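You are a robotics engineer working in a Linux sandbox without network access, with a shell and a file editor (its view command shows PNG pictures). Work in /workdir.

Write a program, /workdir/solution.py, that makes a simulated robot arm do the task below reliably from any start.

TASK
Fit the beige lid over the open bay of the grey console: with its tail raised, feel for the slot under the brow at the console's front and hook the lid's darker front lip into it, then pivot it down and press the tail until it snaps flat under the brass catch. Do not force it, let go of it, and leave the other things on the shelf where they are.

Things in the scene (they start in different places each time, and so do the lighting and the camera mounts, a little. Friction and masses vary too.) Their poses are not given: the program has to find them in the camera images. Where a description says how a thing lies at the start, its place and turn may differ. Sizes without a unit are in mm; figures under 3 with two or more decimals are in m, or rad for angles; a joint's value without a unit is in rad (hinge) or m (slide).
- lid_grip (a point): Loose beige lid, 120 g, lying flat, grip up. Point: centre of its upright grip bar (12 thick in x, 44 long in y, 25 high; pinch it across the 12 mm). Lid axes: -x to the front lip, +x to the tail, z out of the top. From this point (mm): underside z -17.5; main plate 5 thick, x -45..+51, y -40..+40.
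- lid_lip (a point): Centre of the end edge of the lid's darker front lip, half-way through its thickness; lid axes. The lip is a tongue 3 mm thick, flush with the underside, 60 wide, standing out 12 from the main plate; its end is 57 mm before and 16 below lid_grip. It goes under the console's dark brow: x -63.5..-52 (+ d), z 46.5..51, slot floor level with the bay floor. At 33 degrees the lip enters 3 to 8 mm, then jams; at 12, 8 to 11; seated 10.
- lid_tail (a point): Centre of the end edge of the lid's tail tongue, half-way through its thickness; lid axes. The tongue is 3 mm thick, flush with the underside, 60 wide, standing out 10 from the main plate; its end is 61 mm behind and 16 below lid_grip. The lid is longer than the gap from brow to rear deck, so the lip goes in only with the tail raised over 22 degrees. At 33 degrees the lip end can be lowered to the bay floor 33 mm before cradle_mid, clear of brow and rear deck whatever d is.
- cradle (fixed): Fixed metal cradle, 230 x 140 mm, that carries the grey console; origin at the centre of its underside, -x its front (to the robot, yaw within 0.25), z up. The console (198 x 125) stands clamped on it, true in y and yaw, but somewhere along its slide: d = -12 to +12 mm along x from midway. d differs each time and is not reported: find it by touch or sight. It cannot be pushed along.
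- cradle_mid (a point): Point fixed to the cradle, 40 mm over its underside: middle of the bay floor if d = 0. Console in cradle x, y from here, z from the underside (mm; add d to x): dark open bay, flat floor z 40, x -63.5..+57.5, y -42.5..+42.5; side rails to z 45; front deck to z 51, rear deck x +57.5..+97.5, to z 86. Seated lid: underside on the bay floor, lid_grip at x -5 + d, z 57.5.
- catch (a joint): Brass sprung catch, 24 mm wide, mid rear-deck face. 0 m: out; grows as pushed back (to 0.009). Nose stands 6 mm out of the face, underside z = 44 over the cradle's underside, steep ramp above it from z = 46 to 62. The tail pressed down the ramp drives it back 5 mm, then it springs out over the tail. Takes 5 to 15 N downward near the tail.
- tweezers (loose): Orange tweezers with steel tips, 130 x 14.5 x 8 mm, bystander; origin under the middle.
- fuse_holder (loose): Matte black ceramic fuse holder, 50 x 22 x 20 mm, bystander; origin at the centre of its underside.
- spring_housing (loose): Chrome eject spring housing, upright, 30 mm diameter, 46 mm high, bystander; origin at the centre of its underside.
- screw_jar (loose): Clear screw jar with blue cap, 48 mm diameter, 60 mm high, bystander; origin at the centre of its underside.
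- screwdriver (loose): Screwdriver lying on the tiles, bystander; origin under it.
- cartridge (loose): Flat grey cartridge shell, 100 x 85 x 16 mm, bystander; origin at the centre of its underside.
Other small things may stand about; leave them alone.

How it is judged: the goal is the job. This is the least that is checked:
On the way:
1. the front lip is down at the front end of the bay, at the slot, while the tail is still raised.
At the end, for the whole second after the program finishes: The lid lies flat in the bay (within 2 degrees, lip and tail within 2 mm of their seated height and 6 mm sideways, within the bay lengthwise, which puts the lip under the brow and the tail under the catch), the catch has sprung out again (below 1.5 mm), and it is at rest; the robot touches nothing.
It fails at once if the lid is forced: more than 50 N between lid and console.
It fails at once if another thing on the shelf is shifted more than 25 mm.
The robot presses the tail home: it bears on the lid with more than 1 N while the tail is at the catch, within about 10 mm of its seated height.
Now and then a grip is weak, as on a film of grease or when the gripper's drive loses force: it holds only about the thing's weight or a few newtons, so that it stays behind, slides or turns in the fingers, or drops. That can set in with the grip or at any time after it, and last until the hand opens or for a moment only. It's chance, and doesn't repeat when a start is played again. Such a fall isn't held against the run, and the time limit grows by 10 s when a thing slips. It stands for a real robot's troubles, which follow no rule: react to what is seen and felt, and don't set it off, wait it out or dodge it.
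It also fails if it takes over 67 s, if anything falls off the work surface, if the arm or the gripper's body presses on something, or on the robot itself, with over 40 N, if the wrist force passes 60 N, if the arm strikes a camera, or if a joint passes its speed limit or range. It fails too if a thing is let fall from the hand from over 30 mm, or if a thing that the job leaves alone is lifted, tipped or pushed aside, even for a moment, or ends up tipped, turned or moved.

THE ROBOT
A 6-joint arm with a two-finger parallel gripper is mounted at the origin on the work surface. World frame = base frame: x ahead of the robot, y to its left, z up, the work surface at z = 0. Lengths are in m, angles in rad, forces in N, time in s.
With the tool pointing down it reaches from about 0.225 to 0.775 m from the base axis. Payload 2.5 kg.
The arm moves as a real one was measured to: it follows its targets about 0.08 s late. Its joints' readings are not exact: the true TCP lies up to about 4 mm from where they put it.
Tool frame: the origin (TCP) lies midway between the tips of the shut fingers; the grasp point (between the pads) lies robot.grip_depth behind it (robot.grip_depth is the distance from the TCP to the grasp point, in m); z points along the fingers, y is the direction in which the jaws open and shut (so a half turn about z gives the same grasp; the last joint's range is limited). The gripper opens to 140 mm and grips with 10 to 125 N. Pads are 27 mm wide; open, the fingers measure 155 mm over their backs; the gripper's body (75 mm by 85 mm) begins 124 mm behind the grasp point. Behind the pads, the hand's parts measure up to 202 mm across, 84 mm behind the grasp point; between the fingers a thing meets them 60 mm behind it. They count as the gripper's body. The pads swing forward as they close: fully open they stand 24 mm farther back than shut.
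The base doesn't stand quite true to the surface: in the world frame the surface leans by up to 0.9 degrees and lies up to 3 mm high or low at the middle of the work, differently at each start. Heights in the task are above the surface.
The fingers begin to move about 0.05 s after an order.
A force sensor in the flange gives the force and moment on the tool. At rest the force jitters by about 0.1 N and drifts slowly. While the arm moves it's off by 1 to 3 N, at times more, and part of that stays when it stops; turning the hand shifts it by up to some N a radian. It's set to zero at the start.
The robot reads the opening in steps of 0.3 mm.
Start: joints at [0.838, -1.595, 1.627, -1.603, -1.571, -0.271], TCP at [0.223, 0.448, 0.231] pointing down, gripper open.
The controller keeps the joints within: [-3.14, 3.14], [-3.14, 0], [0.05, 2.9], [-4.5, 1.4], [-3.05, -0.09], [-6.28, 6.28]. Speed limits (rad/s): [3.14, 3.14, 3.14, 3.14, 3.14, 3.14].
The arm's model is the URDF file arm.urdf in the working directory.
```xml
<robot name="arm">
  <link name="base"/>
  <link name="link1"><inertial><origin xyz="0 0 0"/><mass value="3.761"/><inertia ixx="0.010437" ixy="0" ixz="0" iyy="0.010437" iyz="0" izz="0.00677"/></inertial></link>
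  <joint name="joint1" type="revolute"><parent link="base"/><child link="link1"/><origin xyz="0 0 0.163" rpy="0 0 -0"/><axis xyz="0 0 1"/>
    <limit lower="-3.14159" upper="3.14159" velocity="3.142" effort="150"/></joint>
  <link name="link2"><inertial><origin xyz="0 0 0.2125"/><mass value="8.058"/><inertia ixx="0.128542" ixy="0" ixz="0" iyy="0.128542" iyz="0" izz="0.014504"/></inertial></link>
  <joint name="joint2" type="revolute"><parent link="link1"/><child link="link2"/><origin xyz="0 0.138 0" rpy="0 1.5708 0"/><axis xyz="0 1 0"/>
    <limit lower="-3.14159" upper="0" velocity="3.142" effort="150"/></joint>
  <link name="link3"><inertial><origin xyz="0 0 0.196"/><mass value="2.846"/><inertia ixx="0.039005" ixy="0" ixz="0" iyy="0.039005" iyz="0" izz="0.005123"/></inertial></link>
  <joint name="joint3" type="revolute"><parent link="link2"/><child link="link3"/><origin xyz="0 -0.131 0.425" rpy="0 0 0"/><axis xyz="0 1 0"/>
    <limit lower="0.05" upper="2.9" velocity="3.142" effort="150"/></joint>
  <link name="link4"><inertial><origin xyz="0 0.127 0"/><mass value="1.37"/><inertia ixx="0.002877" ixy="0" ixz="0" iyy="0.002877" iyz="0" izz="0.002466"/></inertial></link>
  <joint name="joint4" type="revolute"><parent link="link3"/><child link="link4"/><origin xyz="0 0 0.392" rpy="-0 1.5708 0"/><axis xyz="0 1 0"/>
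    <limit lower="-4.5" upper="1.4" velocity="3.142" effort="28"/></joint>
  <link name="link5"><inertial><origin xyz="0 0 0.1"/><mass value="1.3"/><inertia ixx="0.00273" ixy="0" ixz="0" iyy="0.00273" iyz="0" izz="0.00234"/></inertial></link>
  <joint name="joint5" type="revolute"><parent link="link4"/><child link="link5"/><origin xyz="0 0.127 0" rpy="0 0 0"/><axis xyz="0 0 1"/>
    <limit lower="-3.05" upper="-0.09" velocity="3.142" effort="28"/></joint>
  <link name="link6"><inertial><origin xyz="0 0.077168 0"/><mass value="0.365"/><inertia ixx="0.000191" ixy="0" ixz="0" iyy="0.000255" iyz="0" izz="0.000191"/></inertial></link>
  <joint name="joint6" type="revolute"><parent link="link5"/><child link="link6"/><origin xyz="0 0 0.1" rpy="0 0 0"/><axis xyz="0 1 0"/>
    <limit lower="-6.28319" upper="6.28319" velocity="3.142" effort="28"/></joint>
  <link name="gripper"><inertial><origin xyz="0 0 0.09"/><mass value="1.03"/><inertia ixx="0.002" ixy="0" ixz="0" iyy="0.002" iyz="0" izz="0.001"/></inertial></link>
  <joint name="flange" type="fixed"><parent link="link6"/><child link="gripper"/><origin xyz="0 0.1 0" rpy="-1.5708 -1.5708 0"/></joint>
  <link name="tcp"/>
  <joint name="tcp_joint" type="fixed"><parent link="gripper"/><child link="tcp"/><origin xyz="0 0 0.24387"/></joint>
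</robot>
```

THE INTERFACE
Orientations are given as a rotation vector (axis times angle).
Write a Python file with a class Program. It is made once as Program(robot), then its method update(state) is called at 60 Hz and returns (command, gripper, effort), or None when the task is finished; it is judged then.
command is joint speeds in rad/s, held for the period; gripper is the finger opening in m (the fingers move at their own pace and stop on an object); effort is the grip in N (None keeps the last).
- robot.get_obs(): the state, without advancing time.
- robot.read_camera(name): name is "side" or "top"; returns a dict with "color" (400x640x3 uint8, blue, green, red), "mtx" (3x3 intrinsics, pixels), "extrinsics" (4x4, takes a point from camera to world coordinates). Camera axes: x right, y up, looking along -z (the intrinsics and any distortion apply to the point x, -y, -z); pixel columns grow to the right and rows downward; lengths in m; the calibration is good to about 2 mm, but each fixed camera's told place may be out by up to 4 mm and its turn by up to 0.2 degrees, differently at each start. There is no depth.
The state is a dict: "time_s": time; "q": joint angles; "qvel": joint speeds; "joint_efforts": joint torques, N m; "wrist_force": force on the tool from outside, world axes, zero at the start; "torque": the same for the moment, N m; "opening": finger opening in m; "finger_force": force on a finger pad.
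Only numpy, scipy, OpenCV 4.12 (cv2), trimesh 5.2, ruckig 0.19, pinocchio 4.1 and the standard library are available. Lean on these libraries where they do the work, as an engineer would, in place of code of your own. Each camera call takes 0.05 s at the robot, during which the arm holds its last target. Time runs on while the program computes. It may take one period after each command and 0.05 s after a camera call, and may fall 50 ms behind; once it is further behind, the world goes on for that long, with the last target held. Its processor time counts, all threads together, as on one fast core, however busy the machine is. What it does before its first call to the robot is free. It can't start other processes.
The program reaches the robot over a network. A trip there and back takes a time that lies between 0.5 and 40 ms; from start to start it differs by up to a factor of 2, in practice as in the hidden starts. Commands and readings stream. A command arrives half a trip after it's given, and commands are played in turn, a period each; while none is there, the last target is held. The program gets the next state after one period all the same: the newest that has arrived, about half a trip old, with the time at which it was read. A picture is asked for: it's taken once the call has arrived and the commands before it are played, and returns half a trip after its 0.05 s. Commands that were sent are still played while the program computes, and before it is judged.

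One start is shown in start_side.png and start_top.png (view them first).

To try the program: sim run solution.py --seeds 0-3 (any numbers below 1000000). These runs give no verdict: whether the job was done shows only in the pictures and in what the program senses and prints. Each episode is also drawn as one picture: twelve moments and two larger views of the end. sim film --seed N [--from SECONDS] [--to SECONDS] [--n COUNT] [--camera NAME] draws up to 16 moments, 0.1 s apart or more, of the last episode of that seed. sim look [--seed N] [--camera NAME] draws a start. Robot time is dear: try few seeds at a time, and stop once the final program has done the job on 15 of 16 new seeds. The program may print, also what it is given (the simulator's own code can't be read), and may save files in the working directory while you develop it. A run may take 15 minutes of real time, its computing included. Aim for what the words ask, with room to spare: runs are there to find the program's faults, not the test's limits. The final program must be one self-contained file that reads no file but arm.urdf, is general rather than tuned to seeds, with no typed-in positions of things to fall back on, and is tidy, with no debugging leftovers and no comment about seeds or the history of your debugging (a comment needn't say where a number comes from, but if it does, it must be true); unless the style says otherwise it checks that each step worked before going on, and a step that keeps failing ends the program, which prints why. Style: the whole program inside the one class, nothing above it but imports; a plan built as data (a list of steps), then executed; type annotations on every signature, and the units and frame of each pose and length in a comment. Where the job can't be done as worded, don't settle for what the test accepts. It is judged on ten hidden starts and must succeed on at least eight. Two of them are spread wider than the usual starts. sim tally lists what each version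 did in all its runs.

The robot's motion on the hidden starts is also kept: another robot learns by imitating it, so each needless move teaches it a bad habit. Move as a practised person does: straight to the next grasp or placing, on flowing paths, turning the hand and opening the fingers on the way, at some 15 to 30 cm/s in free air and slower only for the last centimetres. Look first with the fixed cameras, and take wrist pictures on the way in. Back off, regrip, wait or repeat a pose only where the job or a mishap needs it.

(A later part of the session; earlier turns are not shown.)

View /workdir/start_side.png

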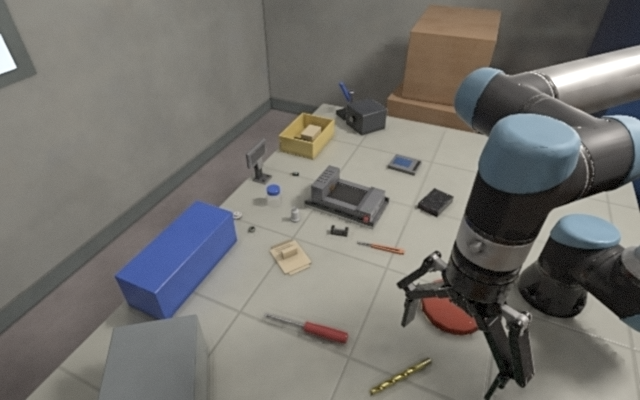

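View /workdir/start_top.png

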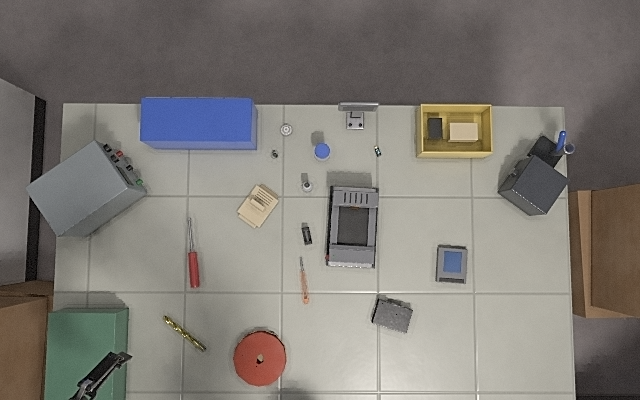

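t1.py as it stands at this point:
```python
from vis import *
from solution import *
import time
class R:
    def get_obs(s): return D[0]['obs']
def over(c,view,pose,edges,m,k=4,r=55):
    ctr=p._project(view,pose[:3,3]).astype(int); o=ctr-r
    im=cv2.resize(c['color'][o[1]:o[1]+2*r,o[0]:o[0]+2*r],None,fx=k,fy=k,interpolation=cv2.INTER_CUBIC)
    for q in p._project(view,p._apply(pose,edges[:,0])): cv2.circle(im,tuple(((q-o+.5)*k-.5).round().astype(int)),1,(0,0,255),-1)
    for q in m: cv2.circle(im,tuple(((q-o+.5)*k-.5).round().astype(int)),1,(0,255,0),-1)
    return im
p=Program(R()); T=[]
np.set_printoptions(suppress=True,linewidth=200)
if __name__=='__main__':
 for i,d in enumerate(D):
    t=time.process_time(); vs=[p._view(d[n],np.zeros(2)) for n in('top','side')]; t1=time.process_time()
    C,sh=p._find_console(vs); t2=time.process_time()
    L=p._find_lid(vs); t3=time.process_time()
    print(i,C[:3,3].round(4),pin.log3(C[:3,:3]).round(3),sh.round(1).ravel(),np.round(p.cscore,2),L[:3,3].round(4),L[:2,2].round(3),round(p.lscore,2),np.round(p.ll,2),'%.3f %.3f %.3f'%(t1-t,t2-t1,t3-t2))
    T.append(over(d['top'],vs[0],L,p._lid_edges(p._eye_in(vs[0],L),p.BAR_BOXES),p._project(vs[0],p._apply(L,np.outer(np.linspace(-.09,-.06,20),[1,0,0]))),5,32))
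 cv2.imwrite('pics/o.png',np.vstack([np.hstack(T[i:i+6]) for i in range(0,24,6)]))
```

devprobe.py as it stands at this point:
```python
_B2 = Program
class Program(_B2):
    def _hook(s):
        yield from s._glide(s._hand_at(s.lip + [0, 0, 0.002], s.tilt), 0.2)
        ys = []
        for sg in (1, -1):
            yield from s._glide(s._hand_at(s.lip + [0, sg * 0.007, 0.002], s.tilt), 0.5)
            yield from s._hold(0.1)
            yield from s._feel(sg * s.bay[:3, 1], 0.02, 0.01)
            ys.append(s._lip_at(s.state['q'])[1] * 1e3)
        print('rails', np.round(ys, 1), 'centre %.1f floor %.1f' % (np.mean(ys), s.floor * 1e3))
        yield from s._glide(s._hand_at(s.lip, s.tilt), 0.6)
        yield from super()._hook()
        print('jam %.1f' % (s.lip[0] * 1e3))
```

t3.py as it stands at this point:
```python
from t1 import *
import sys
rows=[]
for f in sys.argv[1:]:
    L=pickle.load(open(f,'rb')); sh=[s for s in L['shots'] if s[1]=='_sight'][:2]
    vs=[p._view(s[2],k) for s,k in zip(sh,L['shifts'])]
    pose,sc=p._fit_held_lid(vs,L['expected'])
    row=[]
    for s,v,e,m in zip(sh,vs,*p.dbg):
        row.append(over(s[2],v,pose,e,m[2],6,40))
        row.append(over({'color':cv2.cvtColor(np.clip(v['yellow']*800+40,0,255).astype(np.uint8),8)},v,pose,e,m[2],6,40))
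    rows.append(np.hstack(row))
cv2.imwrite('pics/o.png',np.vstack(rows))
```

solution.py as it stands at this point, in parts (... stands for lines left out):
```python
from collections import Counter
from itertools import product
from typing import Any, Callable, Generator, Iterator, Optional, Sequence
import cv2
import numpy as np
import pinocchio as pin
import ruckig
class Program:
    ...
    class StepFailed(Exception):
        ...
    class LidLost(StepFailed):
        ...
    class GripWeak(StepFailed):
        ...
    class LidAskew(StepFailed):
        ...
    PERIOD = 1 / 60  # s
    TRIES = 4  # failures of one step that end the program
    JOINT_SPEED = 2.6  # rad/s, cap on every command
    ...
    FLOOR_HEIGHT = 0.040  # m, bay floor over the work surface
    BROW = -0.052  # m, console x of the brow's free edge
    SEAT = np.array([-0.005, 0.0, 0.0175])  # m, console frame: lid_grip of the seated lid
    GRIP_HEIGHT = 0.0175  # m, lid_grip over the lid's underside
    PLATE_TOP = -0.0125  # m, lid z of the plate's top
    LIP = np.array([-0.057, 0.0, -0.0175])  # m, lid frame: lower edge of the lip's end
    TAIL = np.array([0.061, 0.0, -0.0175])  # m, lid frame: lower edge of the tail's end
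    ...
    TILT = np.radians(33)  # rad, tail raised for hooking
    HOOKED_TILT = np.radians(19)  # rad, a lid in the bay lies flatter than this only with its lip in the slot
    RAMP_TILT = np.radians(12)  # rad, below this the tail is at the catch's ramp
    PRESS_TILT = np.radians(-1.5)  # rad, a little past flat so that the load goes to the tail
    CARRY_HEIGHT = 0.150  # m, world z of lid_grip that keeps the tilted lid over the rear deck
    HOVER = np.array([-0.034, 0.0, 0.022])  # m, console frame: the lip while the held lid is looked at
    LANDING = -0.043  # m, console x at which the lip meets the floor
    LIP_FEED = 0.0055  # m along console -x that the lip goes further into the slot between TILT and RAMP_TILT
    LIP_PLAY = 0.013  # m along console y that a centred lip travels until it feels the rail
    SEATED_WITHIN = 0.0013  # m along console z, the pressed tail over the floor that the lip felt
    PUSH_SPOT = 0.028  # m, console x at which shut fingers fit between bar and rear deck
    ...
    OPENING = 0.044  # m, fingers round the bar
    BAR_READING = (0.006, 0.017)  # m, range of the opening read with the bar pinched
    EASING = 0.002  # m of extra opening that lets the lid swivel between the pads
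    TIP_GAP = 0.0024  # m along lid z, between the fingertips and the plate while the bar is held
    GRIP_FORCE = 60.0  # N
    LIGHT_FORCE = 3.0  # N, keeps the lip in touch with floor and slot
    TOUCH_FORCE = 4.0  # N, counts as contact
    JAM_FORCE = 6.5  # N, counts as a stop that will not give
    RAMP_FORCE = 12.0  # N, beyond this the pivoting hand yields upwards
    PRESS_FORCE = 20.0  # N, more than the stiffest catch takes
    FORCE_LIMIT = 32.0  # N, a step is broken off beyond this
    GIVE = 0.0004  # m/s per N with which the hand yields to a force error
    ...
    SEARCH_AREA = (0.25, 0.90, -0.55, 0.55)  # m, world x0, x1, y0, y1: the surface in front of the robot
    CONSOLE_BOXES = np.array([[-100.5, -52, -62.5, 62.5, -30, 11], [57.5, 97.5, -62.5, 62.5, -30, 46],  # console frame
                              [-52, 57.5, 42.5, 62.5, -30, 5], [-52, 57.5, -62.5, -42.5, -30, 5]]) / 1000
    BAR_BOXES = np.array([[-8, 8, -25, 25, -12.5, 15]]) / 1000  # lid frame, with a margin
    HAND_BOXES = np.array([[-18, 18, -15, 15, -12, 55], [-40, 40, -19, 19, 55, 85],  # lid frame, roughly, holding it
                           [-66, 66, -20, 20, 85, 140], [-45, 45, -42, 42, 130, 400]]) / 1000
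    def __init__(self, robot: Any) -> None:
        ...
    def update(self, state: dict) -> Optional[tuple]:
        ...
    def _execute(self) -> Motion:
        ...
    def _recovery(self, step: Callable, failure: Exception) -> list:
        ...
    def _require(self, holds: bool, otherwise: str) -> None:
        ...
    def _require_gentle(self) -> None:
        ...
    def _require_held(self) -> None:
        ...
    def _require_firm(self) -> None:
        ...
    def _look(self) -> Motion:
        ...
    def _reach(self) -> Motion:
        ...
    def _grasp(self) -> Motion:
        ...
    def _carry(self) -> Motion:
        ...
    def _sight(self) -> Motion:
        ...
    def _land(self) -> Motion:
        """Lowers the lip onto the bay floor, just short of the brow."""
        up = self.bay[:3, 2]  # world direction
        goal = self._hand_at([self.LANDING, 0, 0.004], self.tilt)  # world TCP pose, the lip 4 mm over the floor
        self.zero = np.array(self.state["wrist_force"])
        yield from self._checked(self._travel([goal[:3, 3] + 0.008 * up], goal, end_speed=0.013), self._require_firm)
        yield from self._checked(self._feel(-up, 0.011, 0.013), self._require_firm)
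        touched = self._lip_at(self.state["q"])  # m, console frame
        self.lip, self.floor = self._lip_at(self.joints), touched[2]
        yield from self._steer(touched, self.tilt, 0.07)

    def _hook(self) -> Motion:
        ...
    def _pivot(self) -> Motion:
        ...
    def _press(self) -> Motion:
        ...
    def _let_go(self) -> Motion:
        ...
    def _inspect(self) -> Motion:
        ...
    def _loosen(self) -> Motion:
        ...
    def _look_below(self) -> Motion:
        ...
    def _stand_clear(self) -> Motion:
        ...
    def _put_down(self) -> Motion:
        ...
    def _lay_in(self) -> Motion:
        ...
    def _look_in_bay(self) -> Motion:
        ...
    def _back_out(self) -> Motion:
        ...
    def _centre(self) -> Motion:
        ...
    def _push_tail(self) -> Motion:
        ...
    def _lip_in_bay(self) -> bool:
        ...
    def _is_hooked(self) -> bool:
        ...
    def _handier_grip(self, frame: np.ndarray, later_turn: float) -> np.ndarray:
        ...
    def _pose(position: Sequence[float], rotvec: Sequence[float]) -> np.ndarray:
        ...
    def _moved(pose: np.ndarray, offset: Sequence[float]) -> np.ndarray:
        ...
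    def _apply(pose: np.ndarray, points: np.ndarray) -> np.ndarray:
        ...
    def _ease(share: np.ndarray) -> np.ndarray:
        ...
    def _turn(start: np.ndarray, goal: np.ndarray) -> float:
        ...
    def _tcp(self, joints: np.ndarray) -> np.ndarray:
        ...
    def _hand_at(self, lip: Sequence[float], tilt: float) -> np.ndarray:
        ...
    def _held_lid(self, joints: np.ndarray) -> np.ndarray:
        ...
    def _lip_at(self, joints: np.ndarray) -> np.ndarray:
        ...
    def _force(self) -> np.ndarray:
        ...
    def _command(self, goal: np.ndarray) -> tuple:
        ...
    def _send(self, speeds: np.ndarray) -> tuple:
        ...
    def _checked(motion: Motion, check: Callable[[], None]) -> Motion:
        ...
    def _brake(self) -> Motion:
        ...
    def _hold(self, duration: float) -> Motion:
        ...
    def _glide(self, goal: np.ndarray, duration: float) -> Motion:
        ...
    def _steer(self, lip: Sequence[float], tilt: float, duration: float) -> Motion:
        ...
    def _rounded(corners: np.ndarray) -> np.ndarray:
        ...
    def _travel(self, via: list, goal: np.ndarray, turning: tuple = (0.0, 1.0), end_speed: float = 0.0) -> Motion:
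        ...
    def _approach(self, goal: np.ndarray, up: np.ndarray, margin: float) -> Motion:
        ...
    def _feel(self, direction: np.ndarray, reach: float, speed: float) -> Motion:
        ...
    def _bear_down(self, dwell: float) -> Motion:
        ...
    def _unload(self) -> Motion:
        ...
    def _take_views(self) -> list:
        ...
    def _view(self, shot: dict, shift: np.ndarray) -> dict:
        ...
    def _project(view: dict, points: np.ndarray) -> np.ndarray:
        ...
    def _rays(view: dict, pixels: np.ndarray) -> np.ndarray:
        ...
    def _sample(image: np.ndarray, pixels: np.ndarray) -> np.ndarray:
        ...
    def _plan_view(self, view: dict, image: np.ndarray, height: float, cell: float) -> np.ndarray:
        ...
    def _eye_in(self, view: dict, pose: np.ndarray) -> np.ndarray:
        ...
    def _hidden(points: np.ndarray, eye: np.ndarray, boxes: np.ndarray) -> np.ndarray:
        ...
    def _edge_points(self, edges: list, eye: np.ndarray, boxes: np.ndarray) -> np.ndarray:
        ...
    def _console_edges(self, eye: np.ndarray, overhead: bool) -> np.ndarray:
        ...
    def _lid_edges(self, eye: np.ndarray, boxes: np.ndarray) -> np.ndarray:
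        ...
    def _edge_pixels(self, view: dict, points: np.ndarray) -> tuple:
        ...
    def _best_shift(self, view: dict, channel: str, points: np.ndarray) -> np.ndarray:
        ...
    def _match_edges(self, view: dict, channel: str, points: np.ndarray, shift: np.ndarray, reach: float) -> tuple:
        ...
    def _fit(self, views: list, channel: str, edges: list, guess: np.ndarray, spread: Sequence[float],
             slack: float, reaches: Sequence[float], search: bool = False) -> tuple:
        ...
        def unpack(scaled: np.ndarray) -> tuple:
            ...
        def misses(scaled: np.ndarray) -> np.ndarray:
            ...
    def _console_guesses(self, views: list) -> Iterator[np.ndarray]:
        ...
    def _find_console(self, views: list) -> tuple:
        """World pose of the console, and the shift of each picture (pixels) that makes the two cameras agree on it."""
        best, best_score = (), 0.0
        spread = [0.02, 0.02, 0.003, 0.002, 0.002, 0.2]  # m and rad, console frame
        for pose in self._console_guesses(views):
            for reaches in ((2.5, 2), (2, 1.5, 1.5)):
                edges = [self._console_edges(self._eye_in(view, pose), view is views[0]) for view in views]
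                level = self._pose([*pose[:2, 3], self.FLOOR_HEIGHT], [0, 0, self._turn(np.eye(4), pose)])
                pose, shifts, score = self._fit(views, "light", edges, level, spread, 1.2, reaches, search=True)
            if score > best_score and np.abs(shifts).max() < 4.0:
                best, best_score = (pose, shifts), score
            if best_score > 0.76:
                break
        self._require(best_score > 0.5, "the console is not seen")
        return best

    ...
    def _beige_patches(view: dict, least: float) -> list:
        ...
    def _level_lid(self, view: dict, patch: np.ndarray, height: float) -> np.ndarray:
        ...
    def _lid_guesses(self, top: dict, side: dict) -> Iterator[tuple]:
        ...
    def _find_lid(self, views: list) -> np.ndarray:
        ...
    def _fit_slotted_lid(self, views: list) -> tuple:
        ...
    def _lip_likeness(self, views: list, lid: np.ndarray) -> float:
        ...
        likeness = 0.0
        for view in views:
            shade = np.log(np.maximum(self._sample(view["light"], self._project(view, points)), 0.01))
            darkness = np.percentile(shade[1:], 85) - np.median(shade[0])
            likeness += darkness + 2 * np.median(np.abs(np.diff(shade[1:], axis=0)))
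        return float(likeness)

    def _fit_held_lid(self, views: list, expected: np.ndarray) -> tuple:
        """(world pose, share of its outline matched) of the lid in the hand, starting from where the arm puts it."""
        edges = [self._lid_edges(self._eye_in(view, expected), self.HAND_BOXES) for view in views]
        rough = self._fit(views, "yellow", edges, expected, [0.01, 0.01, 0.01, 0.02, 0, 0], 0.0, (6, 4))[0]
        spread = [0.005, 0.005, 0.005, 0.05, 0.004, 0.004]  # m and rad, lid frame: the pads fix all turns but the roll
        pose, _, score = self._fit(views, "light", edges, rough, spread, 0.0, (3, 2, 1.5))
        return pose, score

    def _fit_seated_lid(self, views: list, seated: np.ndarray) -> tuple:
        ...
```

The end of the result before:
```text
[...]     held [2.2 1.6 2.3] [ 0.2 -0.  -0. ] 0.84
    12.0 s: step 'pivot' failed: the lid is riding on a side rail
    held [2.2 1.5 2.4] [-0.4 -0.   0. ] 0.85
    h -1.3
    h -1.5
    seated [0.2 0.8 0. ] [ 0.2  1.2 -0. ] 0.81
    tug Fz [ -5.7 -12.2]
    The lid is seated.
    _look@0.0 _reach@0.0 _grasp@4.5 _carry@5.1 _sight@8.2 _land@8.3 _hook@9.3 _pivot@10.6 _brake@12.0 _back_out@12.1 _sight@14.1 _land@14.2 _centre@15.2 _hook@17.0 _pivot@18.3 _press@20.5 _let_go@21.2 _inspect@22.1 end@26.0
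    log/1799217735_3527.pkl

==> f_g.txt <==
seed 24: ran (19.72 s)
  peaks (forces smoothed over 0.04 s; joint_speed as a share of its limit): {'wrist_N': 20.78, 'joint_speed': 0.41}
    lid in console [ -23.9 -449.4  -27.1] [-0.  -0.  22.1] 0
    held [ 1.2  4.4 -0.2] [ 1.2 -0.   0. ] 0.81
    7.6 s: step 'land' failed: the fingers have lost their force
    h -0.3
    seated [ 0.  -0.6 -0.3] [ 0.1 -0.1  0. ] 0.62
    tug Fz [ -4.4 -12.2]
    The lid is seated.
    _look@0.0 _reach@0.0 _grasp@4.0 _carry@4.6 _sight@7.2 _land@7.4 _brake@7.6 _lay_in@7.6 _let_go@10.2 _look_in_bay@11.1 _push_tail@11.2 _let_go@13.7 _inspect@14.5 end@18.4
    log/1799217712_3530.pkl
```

```bash
cd /workdir; sed -i 's/np.abs(shifts).max() < 4.0/np.abs(shifts).max() < 5.0/' solution.py; cat > t15.py <<'E'
from t1 import *
import glob
for f in sorted(glob.glob('log/*'))[7:]:
    L=pickle.load(open(f,'rb')); R=L['rows']; o=[]
    for a,r in zip(R,R[1:]):
        if (a['step'],r['step']) in(('_land','_hook'),('_hook','_pivot')):
            M=np.linalg.inv(r['bay'])@p._tcp(r['qc'])@np.linalg.inv(r['hand']); l=p._apply(M,p.LIP)*1e3; o.append(('floor %.1f'%l[2]) if r['step']=='_hook' else 'jam %.1f'%l[0])
    if o: print(f,o)
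E
python3 t15.py; python3 t3.py 2>/dev/null; python3 - <<'E'
import sys; sys.path.insert(0,'/workdir')
from t1 import *
L=pickle.load(open('log/1799217722_3533.pkl','rb')); sh=[s for s in L['shots'] if s[1]=='_sight'][:2]
vs=[p._view(s[2],k) for s,k in zip(sh,L['shifts'])]; row=[]
for s,v in zip(sh,vs):
    e=p._lid_edges(p._eye_in(v,L['expected']),p.HAND_BOXES); m=p._match_edges(v,'light',p._apply(L['seen'],e),np.zeros(2),1.5)
    row+=[over(s[2],v,L['seen'],e,m[2],6,40),over({'color':cv2.cvtColor(np.clip(v['yellow']*800+40,0,255).astype(np.uint8),8)},v,L['seen'],e,[],6,40)]
cv2.imwrite('pics/o.png',np.hstack(row))
E
```

View /workdir/pics/o.png

```text
log/1799216230_9613.pkl ['floor 0.5', 'jam -58.7']
log/1799216238_9614.pkl ['floor 1.1', 'jam -58.0']
log/1799216240_9617.pkl ['floor -0.7', 'jam -57.1']
log/1799216243_9618.pkl ['floor 0.8', 'jam -57.8']
log/1799216275_10662.pkl ['floor -1.9', 'jam -57.3']
log/1799216385_13873.pkl ['floor 2.1', 'jam -57.9']
log/1799216388_13881.pkl ['floor -0.2', 'jam -58.2', 'jam -55.9']
log/1799216492_17896.pkl ['floor -0.5']
log/1799216541_21037.pkl ['floor -0.3', 'jam -56.8']
log/1799216759_24839.pkl ['floor -0.3']
log/1799216772_24837.pkl ['floor -1.2', 'jam -58.0']
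log/1799216778_24844.pkl ['floor -0.7', 'jam -57.2']
log/1799216820_24843.pkl ['floor 0.5', 'jam -58.7']
log/1799216870_29069.pkl ['floor 0.1', 'jam -58.3']
log/1799216888_29077.pkl ['floor -0.4', 'jam -57.3']
log/1799217717_3524.pkl ['floor -0.3', 'jam -57.5']
log/1799217722_3533.pkl ['floor 3.7', 'jam -57.7']
log/1799217735_3527.pkl ['floor 0.8', 'jam -58.0', 'jam -57.9']
```

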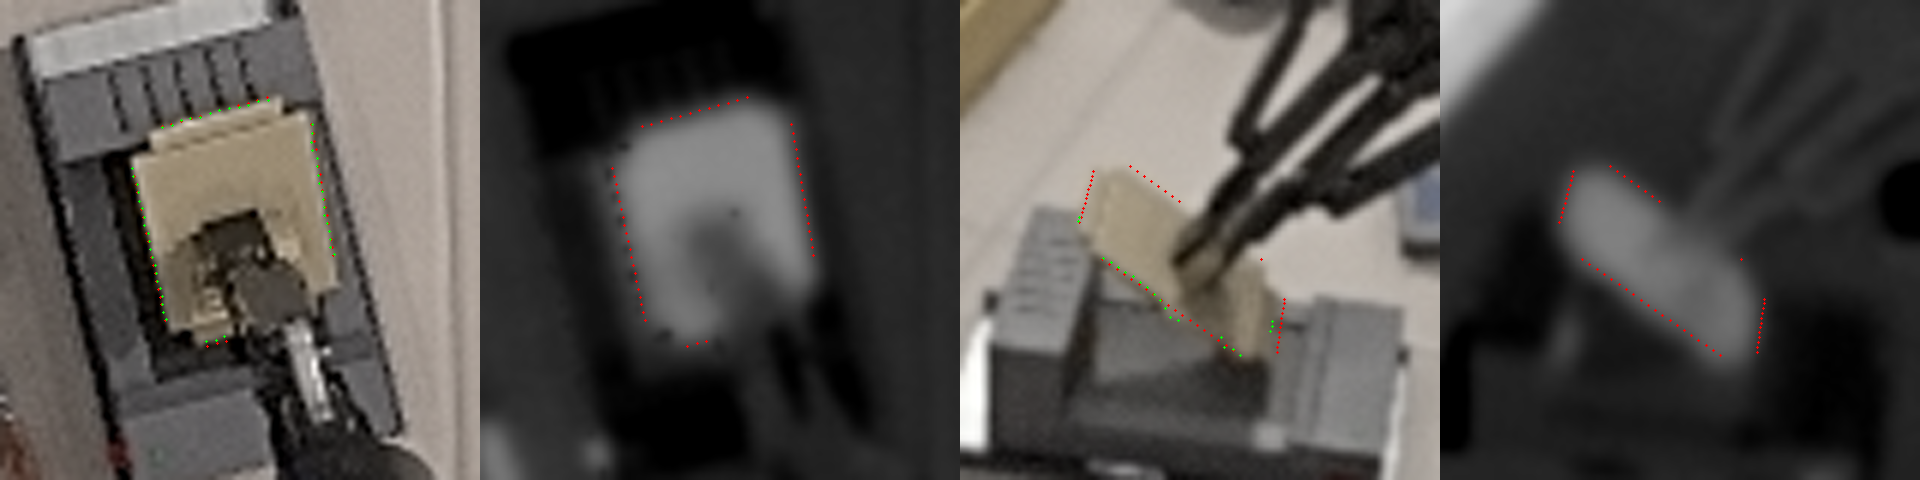

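```bash
cd /workdir; python3 - <<'E'
s=open('solution.py').read()
def rep(a,b):
    global s
    assert a in s,a
    s=s.replace(a,b)
rep('''        spread = [0.005, 0.005, 0.005, 0.05''','''        views = [self._sharpest(view, self._apply(rough, points)) for view, points in zip(views, edges)]
        spread = [0.005, 0.005, 0.005, 0.05''')
rep('''    def _fit_held_lid''','''    def _sharpest(self, view: dict, outline: np.ndarray) -> dict:
        """The view, with colour standing in for brightness if glare outshines the lid at its outline (m, world)."""
        found = self._match_edges(view, "light", outline, np.zeros(2), 2.0)[0]
        return view if found.mean() > 0.6 else {**view, "light": 4 * view["yellow"]}

    def _fit_held_lid''')
rep("[self.LANDING, 0, 0.004], self.tilt)  # world TCP pose, the lip 4 mm","[self.LANDING, 0, 0.005], self.tilt)  # world TCP pose, the lip 5 mm")
rep("end_speed=0.013)","end_speed=0.014)")
rep("self._feel(-up, 0.011, 0.013)","self._feel(-up, 0.013, 0.014)")
open('solution.py','w').write(s)
E
cat > t16.py <<'E'
from t1 import *
import glob
for f in sorted(glob.glob('log/*'))[7:]:
    L=pickle.load(open(f,'rb')); sh=[s for s in L['shots'] if s[1]=='_sight'][-2:]
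    if not sh or L['seen'] is None: continue
    vs=[p._view(s[2],k) for s,k in zip(sh,L['shifts'])]; r,sc=p._fit_held_lid(vs,L['expected'])
    print(f,((r[:3,3]-L['seen'][:3,3])@L['console'][:3,:3]*1e3).round(1),round(sc,2))
E
python3 t16.py; awk 'length>120' solution.py; python3 -m pyflakes solution.py 2>&1 | head -3; sim run solution.py --seeds 100-107 | grep -v drawn
```

```text
log/1799216230_9613.pkl [ 0. -0. -0.] 0.88
log/1799216238_9614.pkl [-0. -0.  0.] 0.93
log/1799216240_9617.pkl [0. 0. 0.] 0.8
log/1799216243_9618.pkl [ 0.  -0.  -0.1] 0.93
log/1799216275_10662.pkl [-0.  0. -0.] 0.8
log/1799216385_13873.pkl [-0.2  0.   0. ] 0.69
log/1799216388_13881.pkl [ 0. -0.  0.] 0.8
log/1799216492_17896.pkl [ 0.  0. -0.] 0.85
log/1799216541_21037.pkl [ 0. -0.  0.] 0.91
log/1799216759_24839.pkl [-0.  0.  0.] 0.88
log/1799216772_24837.pkl [-0. -0.  0.] 0.95
log/1799216778_24844.pkl [ 0.  0. -0.] 0.98
log/1799216820_24843.pkl [-0.  -0.  -0.1] 0.8
log/1799216870_29069.pkl [-0.  -0.   0.1] 0.84
log/1799216888_29077.pkl [ 0. -0.  0.] 0.92
log/1799217712_3530.pkl [0. 0. 0.] 0.81
log/1799217717_3524.pkl [0. 0. 0.] 0.81
log/1799217722_3533.pkl [ 0.7 -0.1 -4.3] 0.93
log/1799217735_3527.pkl [0. 0. 0.] 0.85
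seed 100: ran (14.67 s)
  peaks (forces smoothed over 0.04 s; joint_speed as a share of its limit): {'wrist_N': 19.94, 'joint_speed': 0.27}
  printed:
    The lid is seated.
seed 101: ran (16.18 s)
  peaks (forces smoothed over 0.04 s; joint_speed as a share of its limit): {'wrist_N': 23.14, 'joint_speed': 0.47}
  printed:
    The lid is seated.
seed 102: ran (16.12 s)
  peaks (forces smoothed over 0.04 s; joint_speed as a share of its limit): {'wrist_N': 25.67, 'joint_speed': 0.75}
  printed:
    4.5 s: step 'carry' failed: the fingers have lost their force
    The lid is seated.
seed 103: ran (15.1 s)
  peaks (forces smoothed over 0.04 s; joint_speed as a share of its limit): {'wrist_N': 20.86, 'joint_speed': 0.51}
  printed:
    The lid is seated.
seed 104: ran (13.58 s)
  peaks (forces smoothed over 0.04 s; joint_speed as a share of its limit): {'wrist_N': 20.13, 'joint_speed': 0.55}
  printed:
    The lid is seated.
seed 105: ran (13.47 s)
  peaks (forces smoothed over 0.04 s; joint_speed as a share of its limit): {'wrist_N': 17.91, 'joint_speed': 0.46}
  printed:
    The lid is seated.
seed 106: ran (14.58 s)
  peaks (forces smoothed over 0.04 s; joint_speed as a share of its limit): {'wrist_N': 22.09, 'joint_speed': 0.71}
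  printed:
    The lid is seated.
seed 107: ran (15.74 s)
  peaks (forces smoothed over 0.04 s; joint_speed as a share of its limit): {'wrist_N': 22.21, 'joint_speed': 0.45}
  printed:
    The lid is seated.
8 run
```

```bash
cd /workdir; sim run solution.py --seeds 108-115 | grep -v -e drawn -e printed; python3 - <<'E'
import cv2,numpy as np,glob
T=[]
for s in range(100,116):
    im=cv2.imread(sorted(glob.glob(f'pics/film_*_{s}.png'))[-1]); c=im[675+130:675+340,600+200:600+420]
    c=cv2.resize(c,None,fx=2.2,fy=2.2,interpolation=cv2.INTER_CUBIC); cv2.putText(c,str(s),(5,20),0,.7,(0,255,255),2); T.append(c)
cv2.imwrite('pics/o.png',np.vstack([np.hstack(T[i:i+4]) for i in range(0,16,4)]))
E
sim tally solution.py
```

View /workdir/pics/o.png

```text
seed 108: ran (15.23 s)
  peaks (forces smoothed over 0.04 s; joint_speed as a share of its limit): {'wrist_N': 27.48, 'joint_speed': 0.44}
    The lid is seated.
seed 109: ran (15.47 s)
  peaks (forces smoothed over 0.04 s; joint_speed as a share of its limit): {'wrist_N': 22.56, 'joint_speed': 0.39}
    4.6 s: step 'carry' failed: the fingers have lost their force
    The lid is seated.
seed 110: ran (15.7 s)
  peaks (forces smoothed over 0.04 s; joint_speed as a share of its limit): {'wrist_N': 17.54, 'joint_speed': 0.7}
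    The lid is seated.
seed 111: ran (16.13 s)
  peaks (forces smoothed over 0.04 s; joint_speed as a share of its limit): {'wrist_N': 20.97, 'joint_speed': 0.52}
    The lid is seated.
seed 112: ran (14.14 s)
  peaks (forces smoothed over 0.04 s; joint_speed as a share of its limit): {'wrist_N': 22.88, 'joint_speed': 0.35}
    The lid is seated.
seed 113: ran (16.87 s)
  peaks (forces smoothed over 0.04 s; joint_speed as a share of its limit): {'wrist_N': 25.78, 'joint_speed': 0.52}
    8.0 s: step 'land' failed: the fingers have lost their force
    The lid is seated.
seed 114: ran (16.08 s)
  peaks (forces smoothed over 0.04 s; joint_speed as a share of its limit): {'wrist_N': 24.33, 'joint_speed': 0.74}
    The lid is seated.
seed 115: ran (16.28 s)
  peaks (forces smoothed over 0.04 s; joint_speed as a share of its limit): {'wrist_N': 20.45, 'joint_speed': 0.47}
    5.1 s: step 'carry' failed: the fingers have lost their force
    The lid is seated.
8 run
versions 1-17: 88 runs
version 18, f_c.py: 1 runs, on seeds 13; peak wrist force 28 N, highest fall 1 mm, largest shift of a thing to be left alone 0 mm
version 19, f_b.py: 1 runs, on seeds 20; peak wrist force 30 N, highest fall 88 mm, largest shift of a thing to be left alone 8 mm
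version 20, f_a.py: 1 runs, on seeds 11; peak wrist force 23 N, highest fall 36 mm, largest shift of a thing to be left alone 0 mm
version 21, f_d.py: 1 runs, on seeds 21; peak wrist force 22 N, highest fall 0 mm, largest shift of a thing to be left alone 0 mm
version 22, f_f.py: 1 runs, on seeds 23; peak wrist force 25 N, highest fall 0 mm, largest shift of a thing to be left alone 0 mm
version 23, f_g.py: 1 runs, on seeds 24; peak wrist force 2 N, highest fall 0 mm, largest shift of a thing to be left alone 0 mm
version 24, f_e.py: 1 runs, on seeds 22; peak wrist force 19 N, highest fall 0 mm, largest shift of a thing to be left alone 0 mm
version 25, f_g.py: 1 runs, on seeds 24; peak wrist force 21 N, highest fall 1 mm, largest shift of a thing to be left alone 0 mm
version 26, f_a.py: 1 runs, on seeds 32; peak wrist force 22 N, highest fall 0 mm, largest shift of a thing to be left alone 0 mm
version 27, f_b.py: 1 runs, on seeds 53; peak wrist force 31 N, highest fall 1 mm, largest shift of a thing to be left alone 0 mm
version 28, f_d.py: 1 runs, on seeds 21; peak wrist force 20 N, highest fall 0 mm, largest shift of a thing to be left alone 0 mm
version 29, solution.py as it stands: 16 runs, on seeds 100-115; peak wrist force 28 N, highest fall 1 mm, largest shift of a thing to be left alone 0 mm
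```

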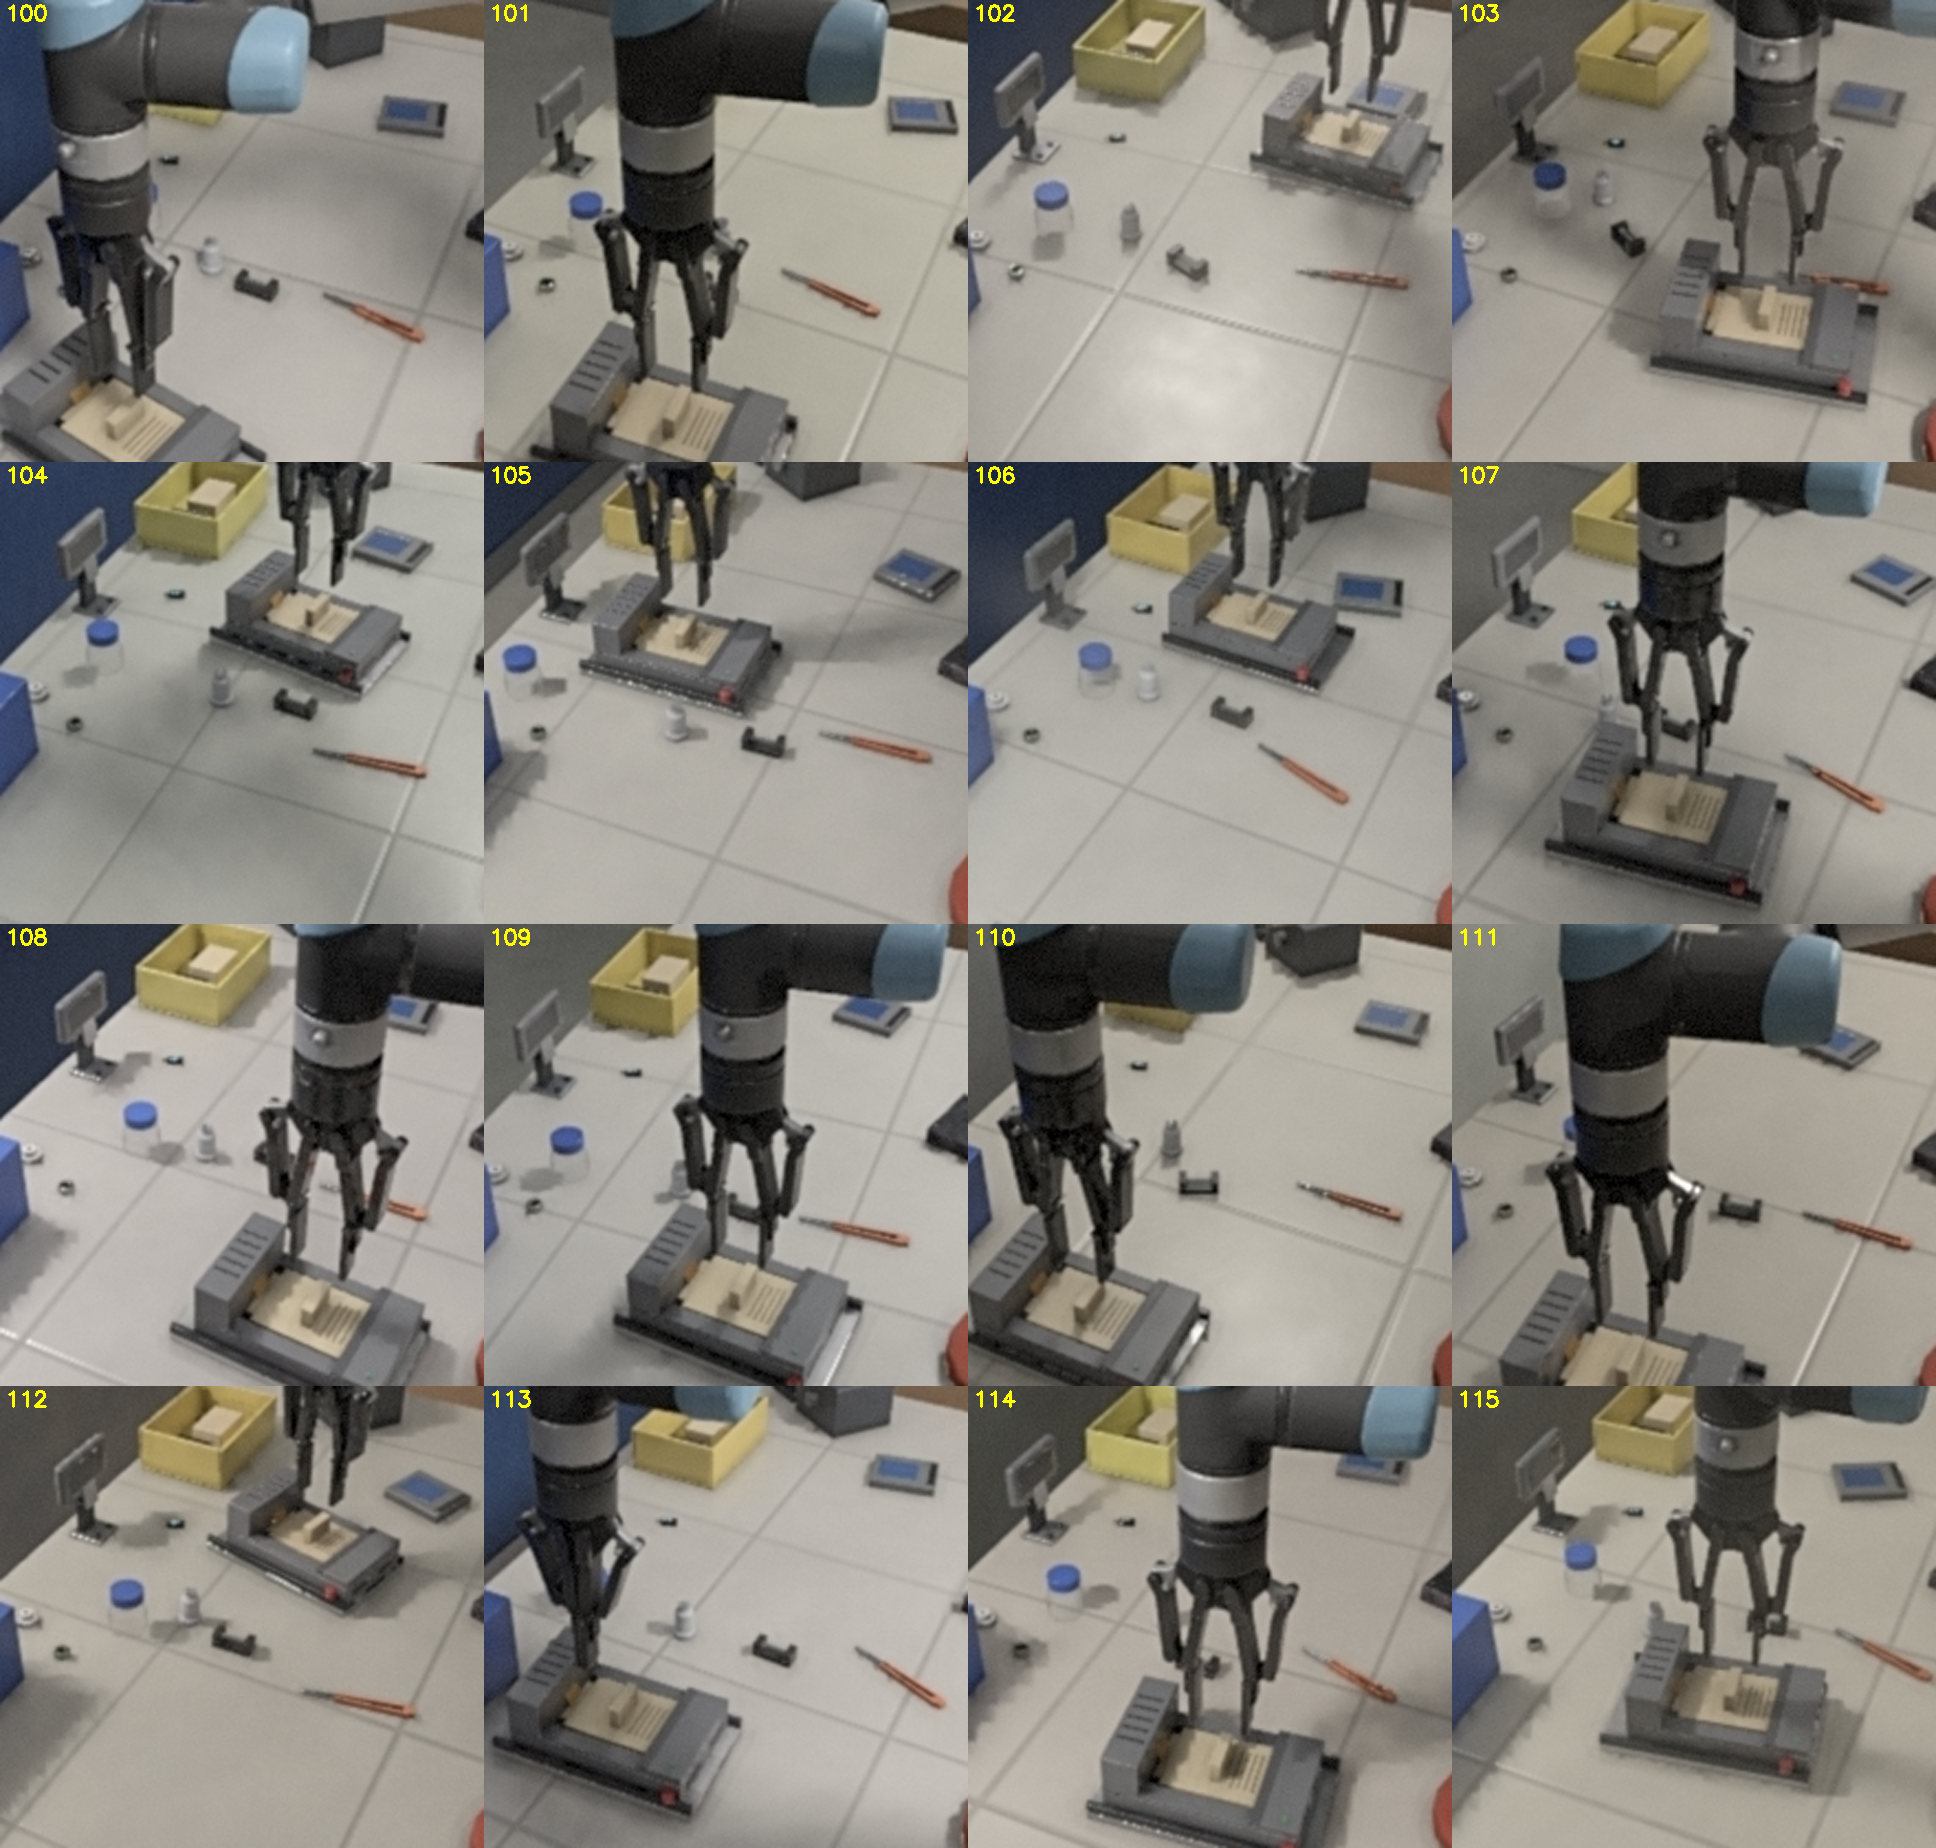

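```bash
cd /workdir; mkdir -p scratch; for f in *; do case $f in solution.py|arm.urdf|start_*.png|pics|scratch) ;; *) mv $f scratch/;; esac; done; ls; grep -n -i -e seed -e dbg -e debug -e lambda -e pickle solution.py; grep -n "print(" solution.py; python3 - <<'E'
import ast
t=ast.parse(open('solution.py').read()); print({type(n).__name__ for n in t.body})
print('unannotated:',[f.name for f in ast.walk(t) if isinstance(f,ast.FunctionDef) and (f.returns is None or any(a.annotation is None and a.arg!='self' for a in f.args.args))])
E
sim tally solution.py | tail -1
```

```text
arm.urdf
pics
scratch
solution.py
start_side.png
start_top.png
129:                print(f"{self.state['time_s']:.1f} s: step '{name}' failed: {failure}")
132:                    print(f"Giving up: step '{name}' keeps failing.")
135:        print("The lid is seated.")
{'ClassDef', 'ImportFrom', 'Import'}
unannotated: []
version 29, solution.py as it stands: 16 runs, on seeds 100-115; peak wrist force 28 N, highest fall 1 mm, largest shift of a thing to be left alone 0 mm
```

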